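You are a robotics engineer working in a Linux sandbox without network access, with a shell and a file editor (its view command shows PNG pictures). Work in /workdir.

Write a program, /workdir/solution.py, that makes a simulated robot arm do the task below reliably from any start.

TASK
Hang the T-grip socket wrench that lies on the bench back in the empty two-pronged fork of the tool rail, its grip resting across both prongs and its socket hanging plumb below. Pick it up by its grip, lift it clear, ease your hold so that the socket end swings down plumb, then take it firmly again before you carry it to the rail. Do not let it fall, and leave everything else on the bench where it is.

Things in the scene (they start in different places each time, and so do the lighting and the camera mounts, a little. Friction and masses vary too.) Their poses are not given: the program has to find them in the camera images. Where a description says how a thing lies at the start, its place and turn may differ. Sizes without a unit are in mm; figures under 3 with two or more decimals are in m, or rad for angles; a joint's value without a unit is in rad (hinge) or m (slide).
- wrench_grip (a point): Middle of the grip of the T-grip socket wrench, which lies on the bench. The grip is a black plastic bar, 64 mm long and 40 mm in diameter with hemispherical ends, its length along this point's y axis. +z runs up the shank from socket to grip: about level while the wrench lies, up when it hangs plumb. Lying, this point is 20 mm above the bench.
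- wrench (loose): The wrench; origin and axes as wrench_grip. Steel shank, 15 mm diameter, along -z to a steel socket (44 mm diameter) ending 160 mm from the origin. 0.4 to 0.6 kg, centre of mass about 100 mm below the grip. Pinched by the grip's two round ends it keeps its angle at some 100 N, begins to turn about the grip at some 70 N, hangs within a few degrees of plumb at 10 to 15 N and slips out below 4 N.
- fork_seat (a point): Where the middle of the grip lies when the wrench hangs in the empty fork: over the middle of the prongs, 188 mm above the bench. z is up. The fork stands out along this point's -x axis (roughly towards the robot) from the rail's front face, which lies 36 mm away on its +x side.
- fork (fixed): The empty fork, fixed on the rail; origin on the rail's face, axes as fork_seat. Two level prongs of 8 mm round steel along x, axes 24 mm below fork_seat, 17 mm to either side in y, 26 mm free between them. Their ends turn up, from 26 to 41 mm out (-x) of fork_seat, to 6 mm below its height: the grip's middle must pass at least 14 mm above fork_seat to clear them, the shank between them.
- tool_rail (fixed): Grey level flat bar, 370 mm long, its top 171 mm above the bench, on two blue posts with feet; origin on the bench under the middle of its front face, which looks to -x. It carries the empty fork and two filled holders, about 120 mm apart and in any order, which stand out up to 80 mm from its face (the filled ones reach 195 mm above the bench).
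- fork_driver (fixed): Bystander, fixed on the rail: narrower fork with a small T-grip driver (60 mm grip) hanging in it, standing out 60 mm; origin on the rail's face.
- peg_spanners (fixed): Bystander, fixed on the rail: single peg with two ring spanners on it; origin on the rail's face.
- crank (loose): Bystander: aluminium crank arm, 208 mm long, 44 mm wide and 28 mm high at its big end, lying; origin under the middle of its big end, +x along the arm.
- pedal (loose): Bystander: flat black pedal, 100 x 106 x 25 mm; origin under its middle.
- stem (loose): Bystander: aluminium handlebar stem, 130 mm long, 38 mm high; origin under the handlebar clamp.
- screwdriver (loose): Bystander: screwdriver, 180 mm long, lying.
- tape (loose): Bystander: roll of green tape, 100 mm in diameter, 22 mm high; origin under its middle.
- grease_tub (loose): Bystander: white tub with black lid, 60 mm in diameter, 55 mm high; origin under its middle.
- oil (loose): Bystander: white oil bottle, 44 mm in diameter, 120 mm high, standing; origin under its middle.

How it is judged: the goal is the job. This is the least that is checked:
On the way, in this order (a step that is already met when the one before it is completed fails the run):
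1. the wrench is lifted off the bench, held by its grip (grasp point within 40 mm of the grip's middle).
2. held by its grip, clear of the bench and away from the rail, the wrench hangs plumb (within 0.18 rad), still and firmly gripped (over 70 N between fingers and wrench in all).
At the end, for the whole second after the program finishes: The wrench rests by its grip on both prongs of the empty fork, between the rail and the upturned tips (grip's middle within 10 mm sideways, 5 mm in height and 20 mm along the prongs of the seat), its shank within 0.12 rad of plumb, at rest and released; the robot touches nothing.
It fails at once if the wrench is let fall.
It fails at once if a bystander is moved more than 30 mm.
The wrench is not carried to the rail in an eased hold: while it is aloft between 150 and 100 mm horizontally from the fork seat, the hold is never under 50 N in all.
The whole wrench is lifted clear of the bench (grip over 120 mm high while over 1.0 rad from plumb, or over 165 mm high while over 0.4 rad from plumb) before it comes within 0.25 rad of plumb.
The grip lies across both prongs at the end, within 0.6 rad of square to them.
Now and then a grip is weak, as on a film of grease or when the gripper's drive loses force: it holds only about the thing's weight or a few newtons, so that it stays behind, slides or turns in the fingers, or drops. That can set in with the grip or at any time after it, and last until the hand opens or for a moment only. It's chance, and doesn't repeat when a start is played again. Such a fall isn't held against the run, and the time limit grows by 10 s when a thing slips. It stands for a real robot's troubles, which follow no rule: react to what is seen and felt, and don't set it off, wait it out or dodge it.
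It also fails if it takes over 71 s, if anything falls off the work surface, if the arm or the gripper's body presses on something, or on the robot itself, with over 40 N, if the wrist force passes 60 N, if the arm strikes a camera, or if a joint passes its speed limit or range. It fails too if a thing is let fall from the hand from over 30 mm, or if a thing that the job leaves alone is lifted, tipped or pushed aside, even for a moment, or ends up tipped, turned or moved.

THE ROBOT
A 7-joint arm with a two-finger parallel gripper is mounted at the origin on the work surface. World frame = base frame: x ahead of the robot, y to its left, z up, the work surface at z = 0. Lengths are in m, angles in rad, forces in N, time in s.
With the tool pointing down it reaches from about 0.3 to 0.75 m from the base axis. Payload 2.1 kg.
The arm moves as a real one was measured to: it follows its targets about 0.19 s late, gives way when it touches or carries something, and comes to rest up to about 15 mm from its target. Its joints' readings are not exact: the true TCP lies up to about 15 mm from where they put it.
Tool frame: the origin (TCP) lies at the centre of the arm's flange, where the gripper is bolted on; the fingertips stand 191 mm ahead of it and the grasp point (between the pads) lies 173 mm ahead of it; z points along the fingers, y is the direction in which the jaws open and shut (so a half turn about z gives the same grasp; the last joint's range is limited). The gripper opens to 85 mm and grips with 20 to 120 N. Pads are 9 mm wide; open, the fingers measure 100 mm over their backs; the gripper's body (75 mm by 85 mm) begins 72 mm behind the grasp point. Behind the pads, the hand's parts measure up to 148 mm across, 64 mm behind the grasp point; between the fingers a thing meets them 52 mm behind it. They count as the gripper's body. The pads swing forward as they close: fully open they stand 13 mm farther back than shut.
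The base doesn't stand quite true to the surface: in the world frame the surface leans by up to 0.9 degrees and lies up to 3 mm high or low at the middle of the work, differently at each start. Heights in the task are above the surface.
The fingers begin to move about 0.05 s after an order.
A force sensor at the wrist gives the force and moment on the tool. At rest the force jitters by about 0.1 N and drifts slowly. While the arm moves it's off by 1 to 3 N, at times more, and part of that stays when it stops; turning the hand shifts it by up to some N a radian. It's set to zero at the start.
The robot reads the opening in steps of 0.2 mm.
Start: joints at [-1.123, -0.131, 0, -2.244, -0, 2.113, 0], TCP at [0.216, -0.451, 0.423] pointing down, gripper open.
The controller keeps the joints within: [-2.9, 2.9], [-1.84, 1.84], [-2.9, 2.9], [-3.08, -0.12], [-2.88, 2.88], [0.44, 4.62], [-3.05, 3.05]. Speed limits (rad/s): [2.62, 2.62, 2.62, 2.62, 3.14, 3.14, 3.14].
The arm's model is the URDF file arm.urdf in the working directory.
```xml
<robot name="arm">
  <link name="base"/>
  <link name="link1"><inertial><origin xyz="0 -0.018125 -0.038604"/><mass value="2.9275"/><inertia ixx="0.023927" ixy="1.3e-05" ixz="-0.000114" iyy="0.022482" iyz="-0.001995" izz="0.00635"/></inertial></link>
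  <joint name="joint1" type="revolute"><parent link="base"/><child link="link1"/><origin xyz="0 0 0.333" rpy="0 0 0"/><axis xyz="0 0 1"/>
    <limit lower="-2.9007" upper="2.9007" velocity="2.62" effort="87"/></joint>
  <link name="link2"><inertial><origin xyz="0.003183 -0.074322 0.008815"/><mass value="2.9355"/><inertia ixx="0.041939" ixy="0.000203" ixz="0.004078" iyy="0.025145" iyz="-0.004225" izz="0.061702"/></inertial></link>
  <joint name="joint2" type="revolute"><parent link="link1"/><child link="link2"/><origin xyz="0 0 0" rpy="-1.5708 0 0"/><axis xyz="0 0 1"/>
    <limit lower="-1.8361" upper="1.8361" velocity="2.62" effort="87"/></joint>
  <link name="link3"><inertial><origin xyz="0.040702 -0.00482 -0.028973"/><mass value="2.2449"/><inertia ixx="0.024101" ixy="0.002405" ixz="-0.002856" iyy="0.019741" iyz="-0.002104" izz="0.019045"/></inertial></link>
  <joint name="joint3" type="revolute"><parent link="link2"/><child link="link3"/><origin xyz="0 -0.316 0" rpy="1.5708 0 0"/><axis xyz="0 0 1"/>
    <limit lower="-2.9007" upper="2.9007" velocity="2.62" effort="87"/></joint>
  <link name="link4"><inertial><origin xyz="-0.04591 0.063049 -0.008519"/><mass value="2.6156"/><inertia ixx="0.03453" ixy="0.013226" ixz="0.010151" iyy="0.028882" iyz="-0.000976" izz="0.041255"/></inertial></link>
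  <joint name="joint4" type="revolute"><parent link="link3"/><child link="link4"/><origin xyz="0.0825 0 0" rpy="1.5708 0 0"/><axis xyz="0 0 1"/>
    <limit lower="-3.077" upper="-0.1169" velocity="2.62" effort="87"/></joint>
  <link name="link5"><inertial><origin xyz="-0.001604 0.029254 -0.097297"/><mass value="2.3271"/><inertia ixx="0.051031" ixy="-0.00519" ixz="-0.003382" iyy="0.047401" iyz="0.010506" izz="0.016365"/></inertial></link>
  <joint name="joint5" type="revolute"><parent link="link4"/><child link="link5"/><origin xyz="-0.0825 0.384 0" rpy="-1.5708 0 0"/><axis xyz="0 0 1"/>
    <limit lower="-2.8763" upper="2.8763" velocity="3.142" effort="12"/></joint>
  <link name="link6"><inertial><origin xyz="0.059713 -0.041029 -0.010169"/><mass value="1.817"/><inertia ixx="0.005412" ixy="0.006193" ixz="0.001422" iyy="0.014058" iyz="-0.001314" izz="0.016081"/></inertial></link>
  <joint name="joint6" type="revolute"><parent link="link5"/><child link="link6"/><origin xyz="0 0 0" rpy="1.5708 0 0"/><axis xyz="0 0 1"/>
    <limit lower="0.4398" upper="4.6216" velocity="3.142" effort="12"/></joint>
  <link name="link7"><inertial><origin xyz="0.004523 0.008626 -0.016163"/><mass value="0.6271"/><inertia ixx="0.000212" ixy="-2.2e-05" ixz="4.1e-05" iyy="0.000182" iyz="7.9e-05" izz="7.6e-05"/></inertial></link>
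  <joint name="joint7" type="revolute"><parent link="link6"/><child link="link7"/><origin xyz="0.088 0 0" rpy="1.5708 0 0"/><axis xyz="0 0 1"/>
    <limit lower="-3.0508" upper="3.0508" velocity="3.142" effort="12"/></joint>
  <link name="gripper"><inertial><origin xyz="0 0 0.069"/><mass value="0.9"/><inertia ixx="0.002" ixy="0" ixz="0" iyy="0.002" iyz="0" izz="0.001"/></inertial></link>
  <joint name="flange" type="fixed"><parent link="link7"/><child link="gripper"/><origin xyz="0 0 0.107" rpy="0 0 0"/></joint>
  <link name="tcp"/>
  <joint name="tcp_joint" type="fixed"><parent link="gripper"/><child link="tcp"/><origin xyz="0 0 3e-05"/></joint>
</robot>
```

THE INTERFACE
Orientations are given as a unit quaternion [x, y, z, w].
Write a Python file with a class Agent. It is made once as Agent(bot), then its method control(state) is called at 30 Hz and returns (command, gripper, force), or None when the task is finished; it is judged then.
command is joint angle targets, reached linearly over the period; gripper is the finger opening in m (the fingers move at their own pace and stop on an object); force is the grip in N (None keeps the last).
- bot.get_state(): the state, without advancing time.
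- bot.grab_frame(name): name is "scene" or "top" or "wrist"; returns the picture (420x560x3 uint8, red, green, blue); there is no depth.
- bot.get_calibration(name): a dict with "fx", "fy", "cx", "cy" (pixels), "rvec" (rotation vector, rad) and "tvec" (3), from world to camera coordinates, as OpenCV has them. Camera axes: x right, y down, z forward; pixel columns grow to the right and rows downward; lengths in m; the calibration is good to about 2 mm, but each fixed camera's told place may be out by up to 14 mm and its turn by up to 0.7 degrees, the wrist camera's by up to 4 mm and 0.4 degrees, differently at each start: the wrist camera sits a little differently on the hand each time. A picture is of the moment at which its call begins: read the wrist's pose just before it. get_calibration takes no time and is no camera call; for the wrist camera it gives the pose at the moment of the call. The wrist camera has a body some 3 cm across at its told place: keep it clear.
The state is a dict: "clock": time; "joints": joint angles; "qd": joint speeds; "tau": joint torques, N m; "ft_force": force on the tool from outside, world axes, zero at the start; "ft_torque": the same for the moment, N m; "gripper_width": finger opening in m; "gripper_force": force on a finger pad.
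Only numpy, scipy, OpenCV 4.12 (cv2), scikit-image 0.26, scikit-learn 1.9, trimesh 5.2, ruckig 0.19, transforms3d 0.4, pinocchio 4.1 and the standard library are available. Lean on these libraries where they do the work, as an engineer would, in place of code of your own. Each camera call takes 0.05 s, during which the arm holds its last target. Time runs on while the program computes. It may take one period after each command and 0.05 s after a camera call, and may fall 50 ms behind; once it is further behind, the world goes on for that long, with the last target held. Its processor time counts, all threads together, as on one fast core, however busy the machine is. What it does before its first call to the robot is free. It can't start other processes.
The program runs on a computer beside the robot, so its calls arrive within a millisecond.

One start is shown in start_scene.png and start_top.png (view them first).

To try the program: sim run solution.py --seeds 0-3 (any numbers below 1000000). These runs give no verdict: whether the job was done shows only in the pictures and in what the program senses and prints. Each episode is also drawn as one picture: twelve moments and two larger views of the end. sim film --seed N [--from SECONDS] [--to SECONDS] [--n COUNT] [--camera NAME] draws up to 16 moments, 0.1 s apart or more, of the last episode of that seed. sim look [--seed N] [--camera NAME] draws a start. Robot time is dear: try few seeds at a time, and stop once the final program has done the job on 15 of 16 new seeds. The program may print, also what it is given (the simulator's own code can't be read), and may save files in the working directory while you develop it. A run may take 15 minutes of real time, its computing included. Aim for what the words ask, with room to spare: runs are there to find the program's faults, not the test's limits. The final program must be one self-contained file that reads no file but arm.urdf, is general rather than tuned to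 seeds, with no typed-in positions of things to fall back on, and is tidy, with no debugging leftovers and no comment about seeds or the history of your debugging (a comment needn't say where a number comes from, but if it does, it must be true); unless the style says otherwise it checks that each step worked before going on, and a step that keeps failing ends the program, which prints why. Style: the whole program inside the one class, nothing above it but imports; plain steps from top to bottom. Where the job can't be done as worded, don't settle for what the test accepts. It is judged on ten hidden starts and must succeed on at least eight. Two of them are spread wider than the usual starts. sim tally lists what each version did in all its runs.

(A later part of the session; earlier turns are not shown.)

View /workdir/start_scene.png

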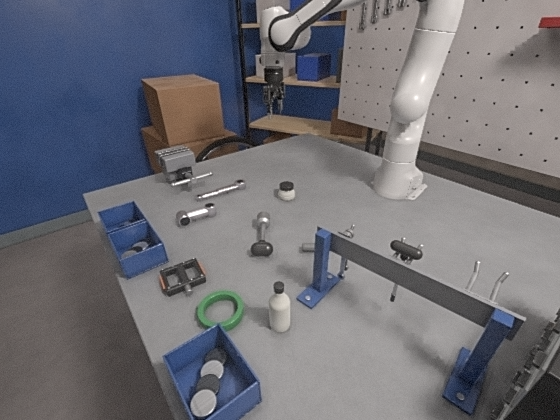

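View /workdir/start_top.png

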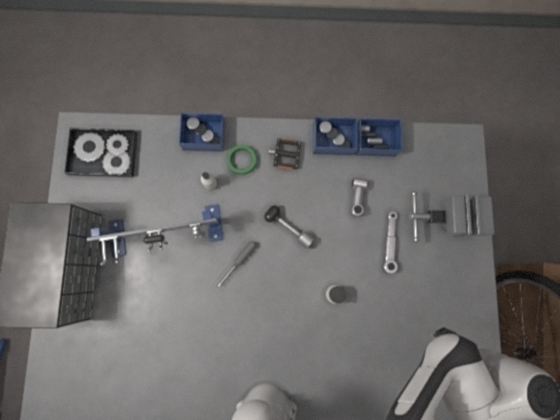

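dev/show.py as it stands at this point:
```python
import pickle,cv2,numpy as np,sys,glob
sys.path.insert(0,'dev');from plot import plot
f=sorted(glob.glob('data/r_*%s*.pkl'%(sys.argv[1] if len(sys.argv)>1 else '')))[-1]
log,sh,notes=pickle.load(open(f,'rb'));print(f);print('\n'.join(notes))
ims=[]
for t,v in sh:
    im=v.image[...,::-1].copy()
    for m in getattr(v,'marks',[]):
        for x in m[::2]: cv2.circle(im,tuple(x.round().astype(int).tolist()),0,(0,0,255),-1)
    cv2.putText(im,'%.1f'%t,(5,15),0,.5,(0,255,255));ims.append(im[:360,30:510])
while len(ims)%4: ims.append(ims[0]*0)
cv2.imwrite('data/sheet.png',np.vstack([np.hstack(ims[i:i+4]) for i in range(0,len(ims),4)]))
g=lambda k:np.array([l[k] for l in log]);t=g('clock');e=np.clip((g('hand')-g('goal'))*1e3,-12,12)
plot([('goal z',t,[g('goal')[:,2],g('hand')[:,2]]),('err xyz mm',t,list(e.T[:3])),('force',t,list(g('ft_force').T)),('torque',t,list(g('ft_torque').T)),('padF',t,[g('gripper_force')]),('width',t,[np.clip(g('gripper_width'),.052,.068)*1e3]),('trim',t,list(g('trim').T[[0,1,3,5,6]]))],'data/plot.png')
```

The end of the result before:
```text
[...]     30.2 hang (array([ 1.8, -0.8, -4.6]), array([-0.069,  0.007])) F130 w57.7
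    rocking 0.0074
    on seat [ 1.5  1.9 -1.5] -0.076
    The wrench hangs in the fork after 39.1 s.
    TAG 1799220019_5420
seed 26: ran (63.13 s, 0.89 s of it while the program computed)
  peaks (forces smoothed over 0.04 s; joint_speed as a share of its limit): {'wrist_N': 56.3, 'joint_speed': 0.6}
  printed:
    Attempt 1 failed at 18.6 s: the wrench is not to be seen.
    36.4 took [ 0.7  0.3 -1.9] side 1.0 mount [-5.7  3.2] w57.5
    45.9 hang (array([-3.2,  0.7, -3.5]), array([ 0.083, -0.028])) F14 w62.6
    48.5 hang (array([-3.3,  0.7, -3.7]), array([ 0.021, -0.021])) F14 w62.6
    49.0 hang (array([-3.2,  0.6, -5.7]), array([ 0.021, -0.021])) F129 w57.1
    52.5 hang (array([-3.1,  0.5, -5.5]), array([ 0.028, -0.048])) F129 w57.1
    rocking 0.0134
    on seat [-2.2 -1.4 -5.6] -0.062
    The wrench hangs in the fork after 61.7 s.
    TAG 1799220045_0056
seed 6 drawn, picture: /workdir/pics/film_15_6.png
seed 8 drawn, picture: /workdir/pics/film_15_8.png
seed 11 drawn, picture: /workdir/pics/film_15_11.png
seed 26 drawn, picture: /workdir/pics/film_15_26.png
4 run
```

```bash
cd /workdir; python dev/show.py 1939 | head -30; cp data/plot.png data/plot8.png; python dev/show.py 0056 | head -40
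```

View /workdir/data/plot8.png

View /workdir/data/plot.png

View /workdir/data/sheet.png

```text
data/r_1799220043_1939.pkl
  0.0 >find_fork
  2.8 guess fork_outline 0.42
  2.8 fit fork_outline [0.4807 0.0994 0.195  0.2951] q0.71 inhand [ -83.1  119.7 -112.9] 0.001 
  2.8 >find_wrench
  7.0 guess grip_outline 0.58
  7.0 fit grip_outline [ 0.5322 -0.3865  0.0222 -1.5026] q1.00 inhand [  -0.    -4.6 -117.8] 0.058 
  9.4 fit grip_outline [ 0.5294 -0.3903  0.0223 -1.5218] q0.98 inhand [   5.2   -4.8 -124.9] -0.032 [-3.7864  2.8677]
  9.4 >pick_up
 11.3 fit grip_outline [ 0.5294 -0.3889  0.0255 -1.5304] q1.00 inhand [ -1.1  -2.4 -46.5] 0.000 
 14.2 fit grip_outline [ 0.5292 -0.3887  0.0265 -1.5183] q1.00 inhand [ 1.3 -1.7 -0.2] 0.012 
 14.8 >lift_clear
 21.3 >set_down
 21.3 >lower_onto
 23.5 >back_off
 26.4 >find_wrench
 29.3 guess grip_outline 0.61
 29.3 fit grip_outline [ 0.4491 -0.1864  0.0222 -1.53  ] q0.92 inhand [  -1.3    5.5 -116.9] 0.033 
 29.3 >pick_up
 31.8 fit grip_outline [ 0.4484 -0.1857  0.0239 -1.525 ] q0.98 inhand [  0.3  -3.5 -47.2] -0.001 
 34.6 fit grip_outline [ 0.4481 -0.1851  0.0254 -1.5206] q1.00 inhand [ 0.7 -0.8  0.9] -0.001 
 35.2 >lift_clear
 38.8 >swing_plumb
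 43.0 fit grip_outline [ 0.4989 -0.2973  0.2954 -1.6761] q0.95 inhand [-1.2 -0.  -2.2] -0.010 
 43.0 guess socket_outline 0.65
 43.0 hang namespace(grip=array([-0.0012, -0.    , -0.0022]), lean=array([0.0759, 0.0138])) F12.3 w0.0628
 45.5 fit grip_outline [ 0.4978 -0.3019  0.297  -1.6945] q0.93 inhand [-1.3 -0.  -2.4] -0.014 
 45.5 guess socket_outline 0.66
 45.5 hang namespace(grip=array([-0.0013, -0.    , -0.0024]), lean=array([0.0276, 0.0207])) F12.3 w0.0628
 46.0 fit grip_outline [ 0.5005 -0.2983  0.2957 -1.6861] q0.92 inhand [-1.3 -0.2 -4.2] -0.013 
data/r_1799220045_0056.pkl
  0.0 >find_fork
  2.9 guess fork_outline 0.37
  2.9 fit fork_outline [0.6171 0.2491 0.1922 0.2891] q0.70 inhand [-118.9 -101.7 -111.4] -0.060 
  2.9 >find_wrench
  6.0 guess grip_outline 0.35
  6.0 fit grip_outline [ 0.3111 -0.2266  0.0215  0.2746] q0.47 inhand [ -19.1  -14.6 -119.5] 0.807 
 10.0 guess grip_outline 0.01
 10.0 fit grip_outline [ 0.1705 -0.554   0.02    2.5466] q0.00 inhand [  30.5   14.3 -126. ] -0.265 
 17.7 guess grip_outline 0.02
 17.7 fit grip_outline [0.1935 0.6065 0.02   1.5866] q0.00 inhand [ -42.6  -29.3 -185.9] -0.263 
 18.6 >back_off
 24.1 >find_wrench
 27.1 guess grip_outline 0.66
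 27.1 fit grip_outline [0.5675 0.0201 0.0189 0.4464] q1.00 inhand [ -10.6   17.4 -209.7] -0.063 
 29.6 fit grip_outline [0.5741 0.0202 0.0197 0.4505] q1.00 inhand [   6.3   -1.2 -219.4] 0.015 [-5.7086  3.1631]
 29.6 >pick_up
 32.2 fit grip_outline [0.572  0.0212 0.0229 0.4659] q1.00 inhand [ -1.9   3.4 -46. ] 0.009 
 35.0 fit grip_outline [0.5715 0.0212 0.0232 0.4758] q1.00 inhand [-0.2  0.8 -1.1] 0.010 
 35.8 fit grip_outline [0.5716 0.0211 0.0231 0.4757] q1.00 inhand [ 0.7  0.3 -1.9] -0.000 
 36.4 >lift_clear
 41.8 >swing_plumb
 45.9 fit grip_outline [ 0.4596 -0.098   0.2959  0.3416] q0.92 inhand [-3.2  0.7 -3.5] 0.010 
 45.9 guess socket_outline 0.52
 45.9 hang namespace(grip=array([-0.0032,  0.0007, -0.0035]), lean=array([ 0.0828, -0.0276])) F14.2 w0.0626
 48.5 fit grip_outline [ 0.4579 -0.0977  0.2962  0.3466] q0.90 inhand [-3.3  0.7 -3.7] 0.009 
 48.5 guess socket_outline 0.55
 48.5 hang namespace(grip=array([-0.0033,  0.0007, -0.0037]), lean=array([ 0.0207, -0.0207])) F14.1 w0.0626
 49.0 fit grip_outline [ 0.4575 -0.1005  0.2945  0.3426] q0.95 inhand [-3.2  0.6 -5.7] 0.011 
 49.0 guess socket_outline 0.54
 49.0 hang namespace(grip=array([-0.0032,  0.0006, -0.0057]), lean=array([ 0.0207, -0.0207])) F128.7 w0.0571
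 49.0 >carry_to_fork
 50.9 >lower_into_fork
 52.5 guess fork_outline 0.47
 52.5 fit fork_outline [0.6233 0.2481 0.1944 0.2697] q0.69 inhand [-96.6  -0.2 -34.1] 0.010 
 52.5 fit grip_outline [0.5331 0.2239 0.2239 3.4203] q0.93 inhand [-3.1  0.5 -5.5] 0.018 
 52.5 guess socket_outline 0.63
 52.5 hang namespace(grip=array([-0.0031,  0.0005, -0.0055]), lean=array([ 0.0276, -0.0483])) F129.0 w0.0571
 56.6 >lower_onto
 57.9 >release
```

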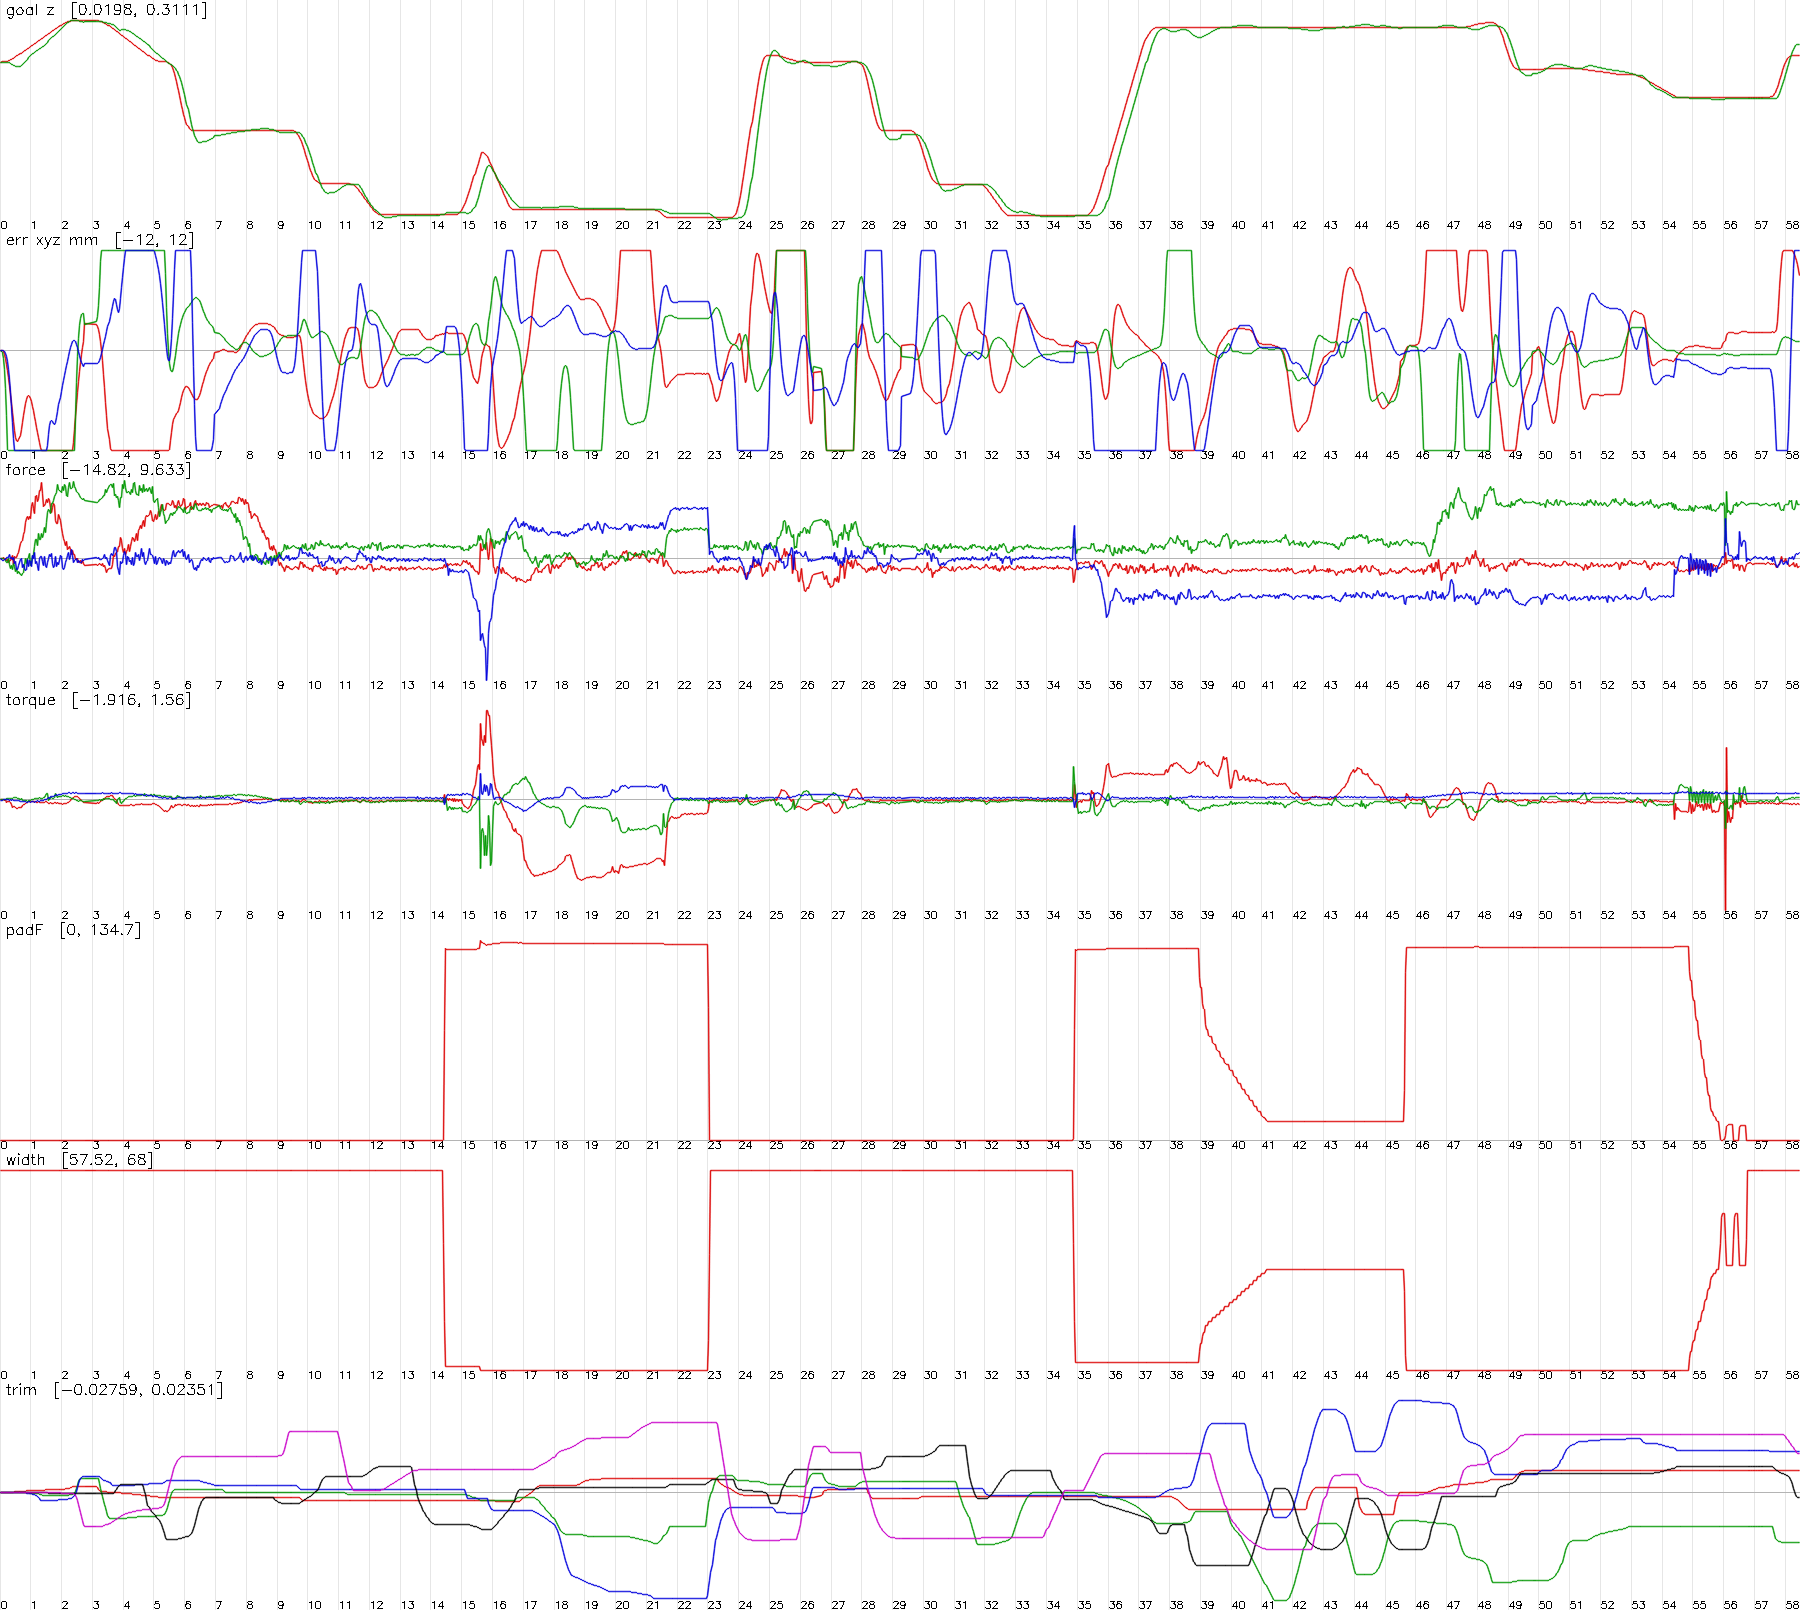

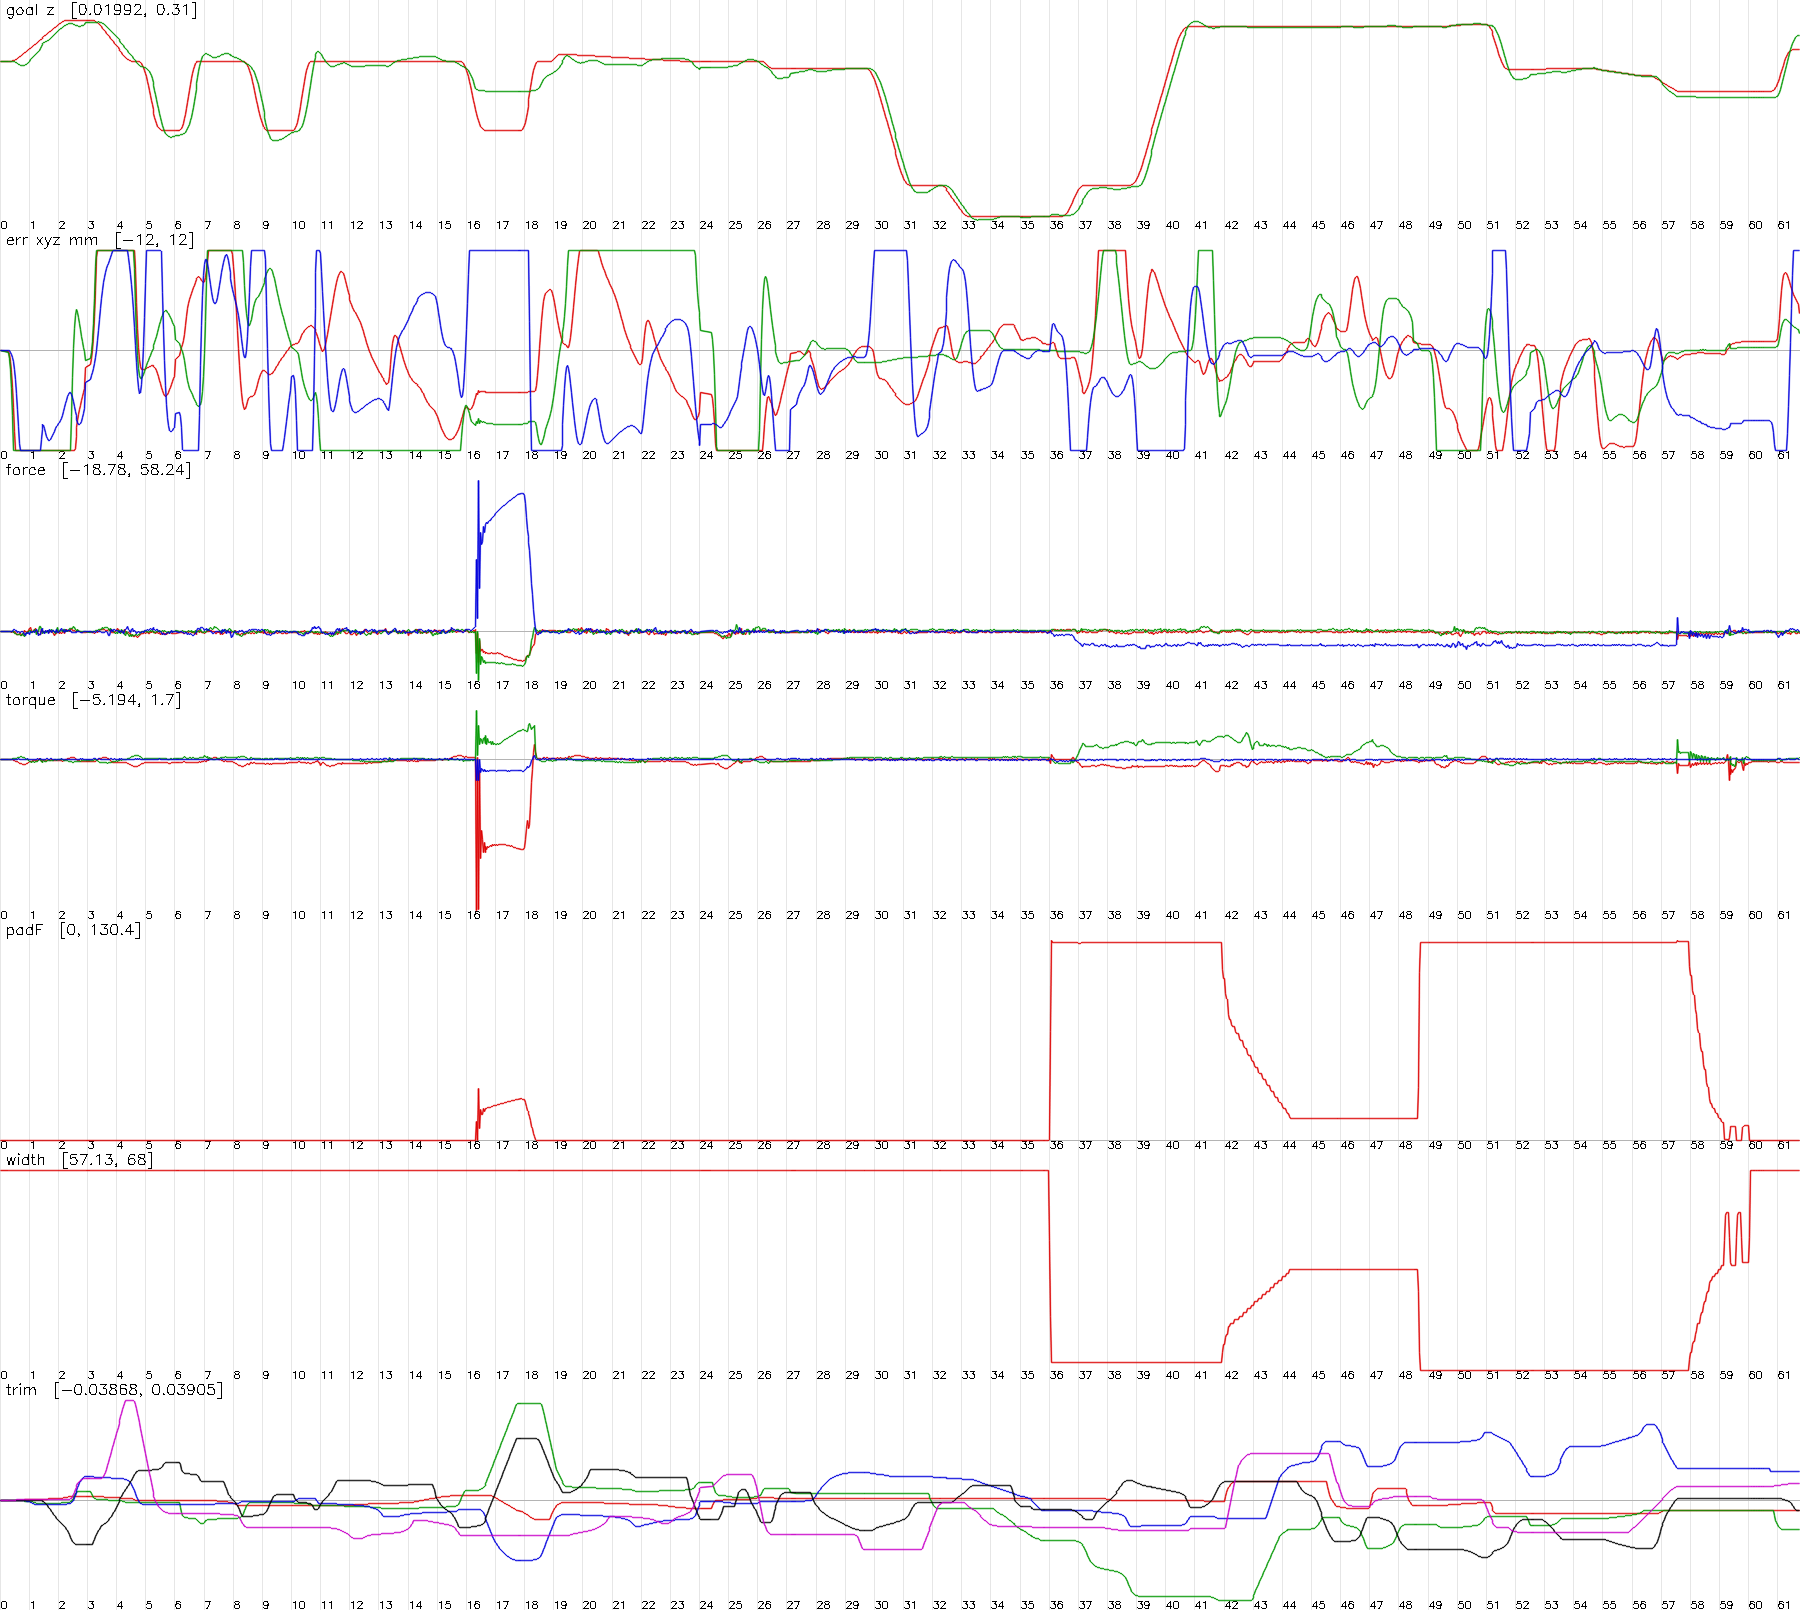

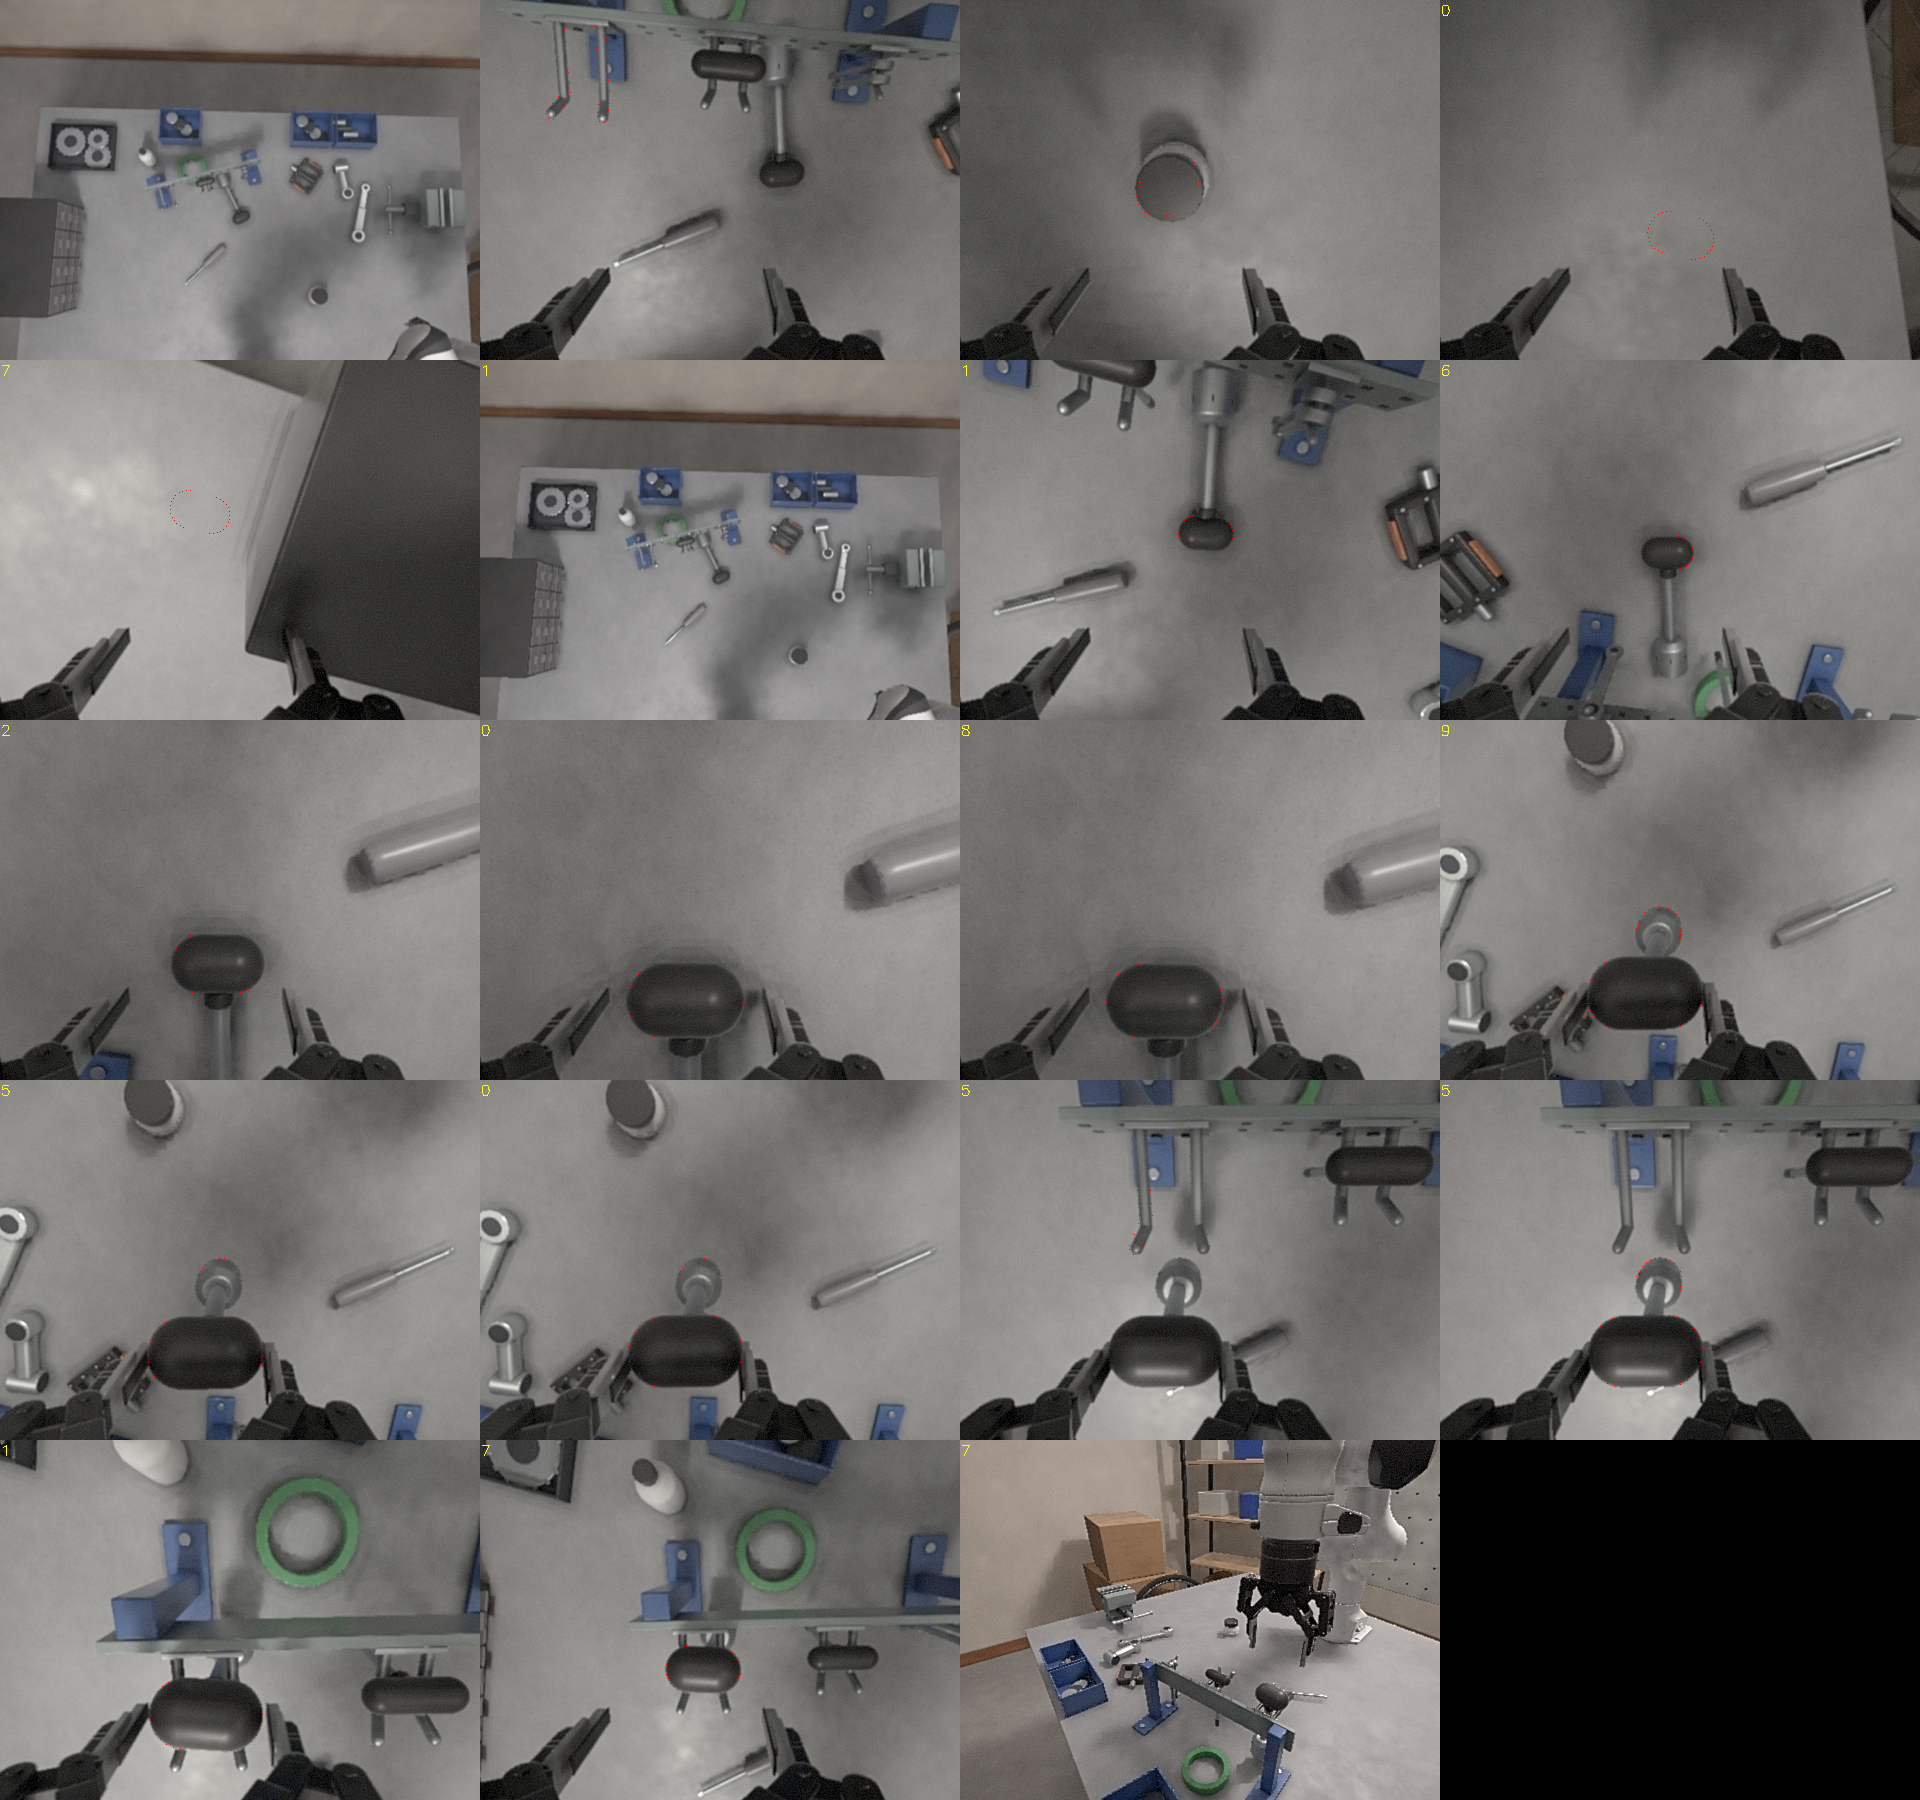

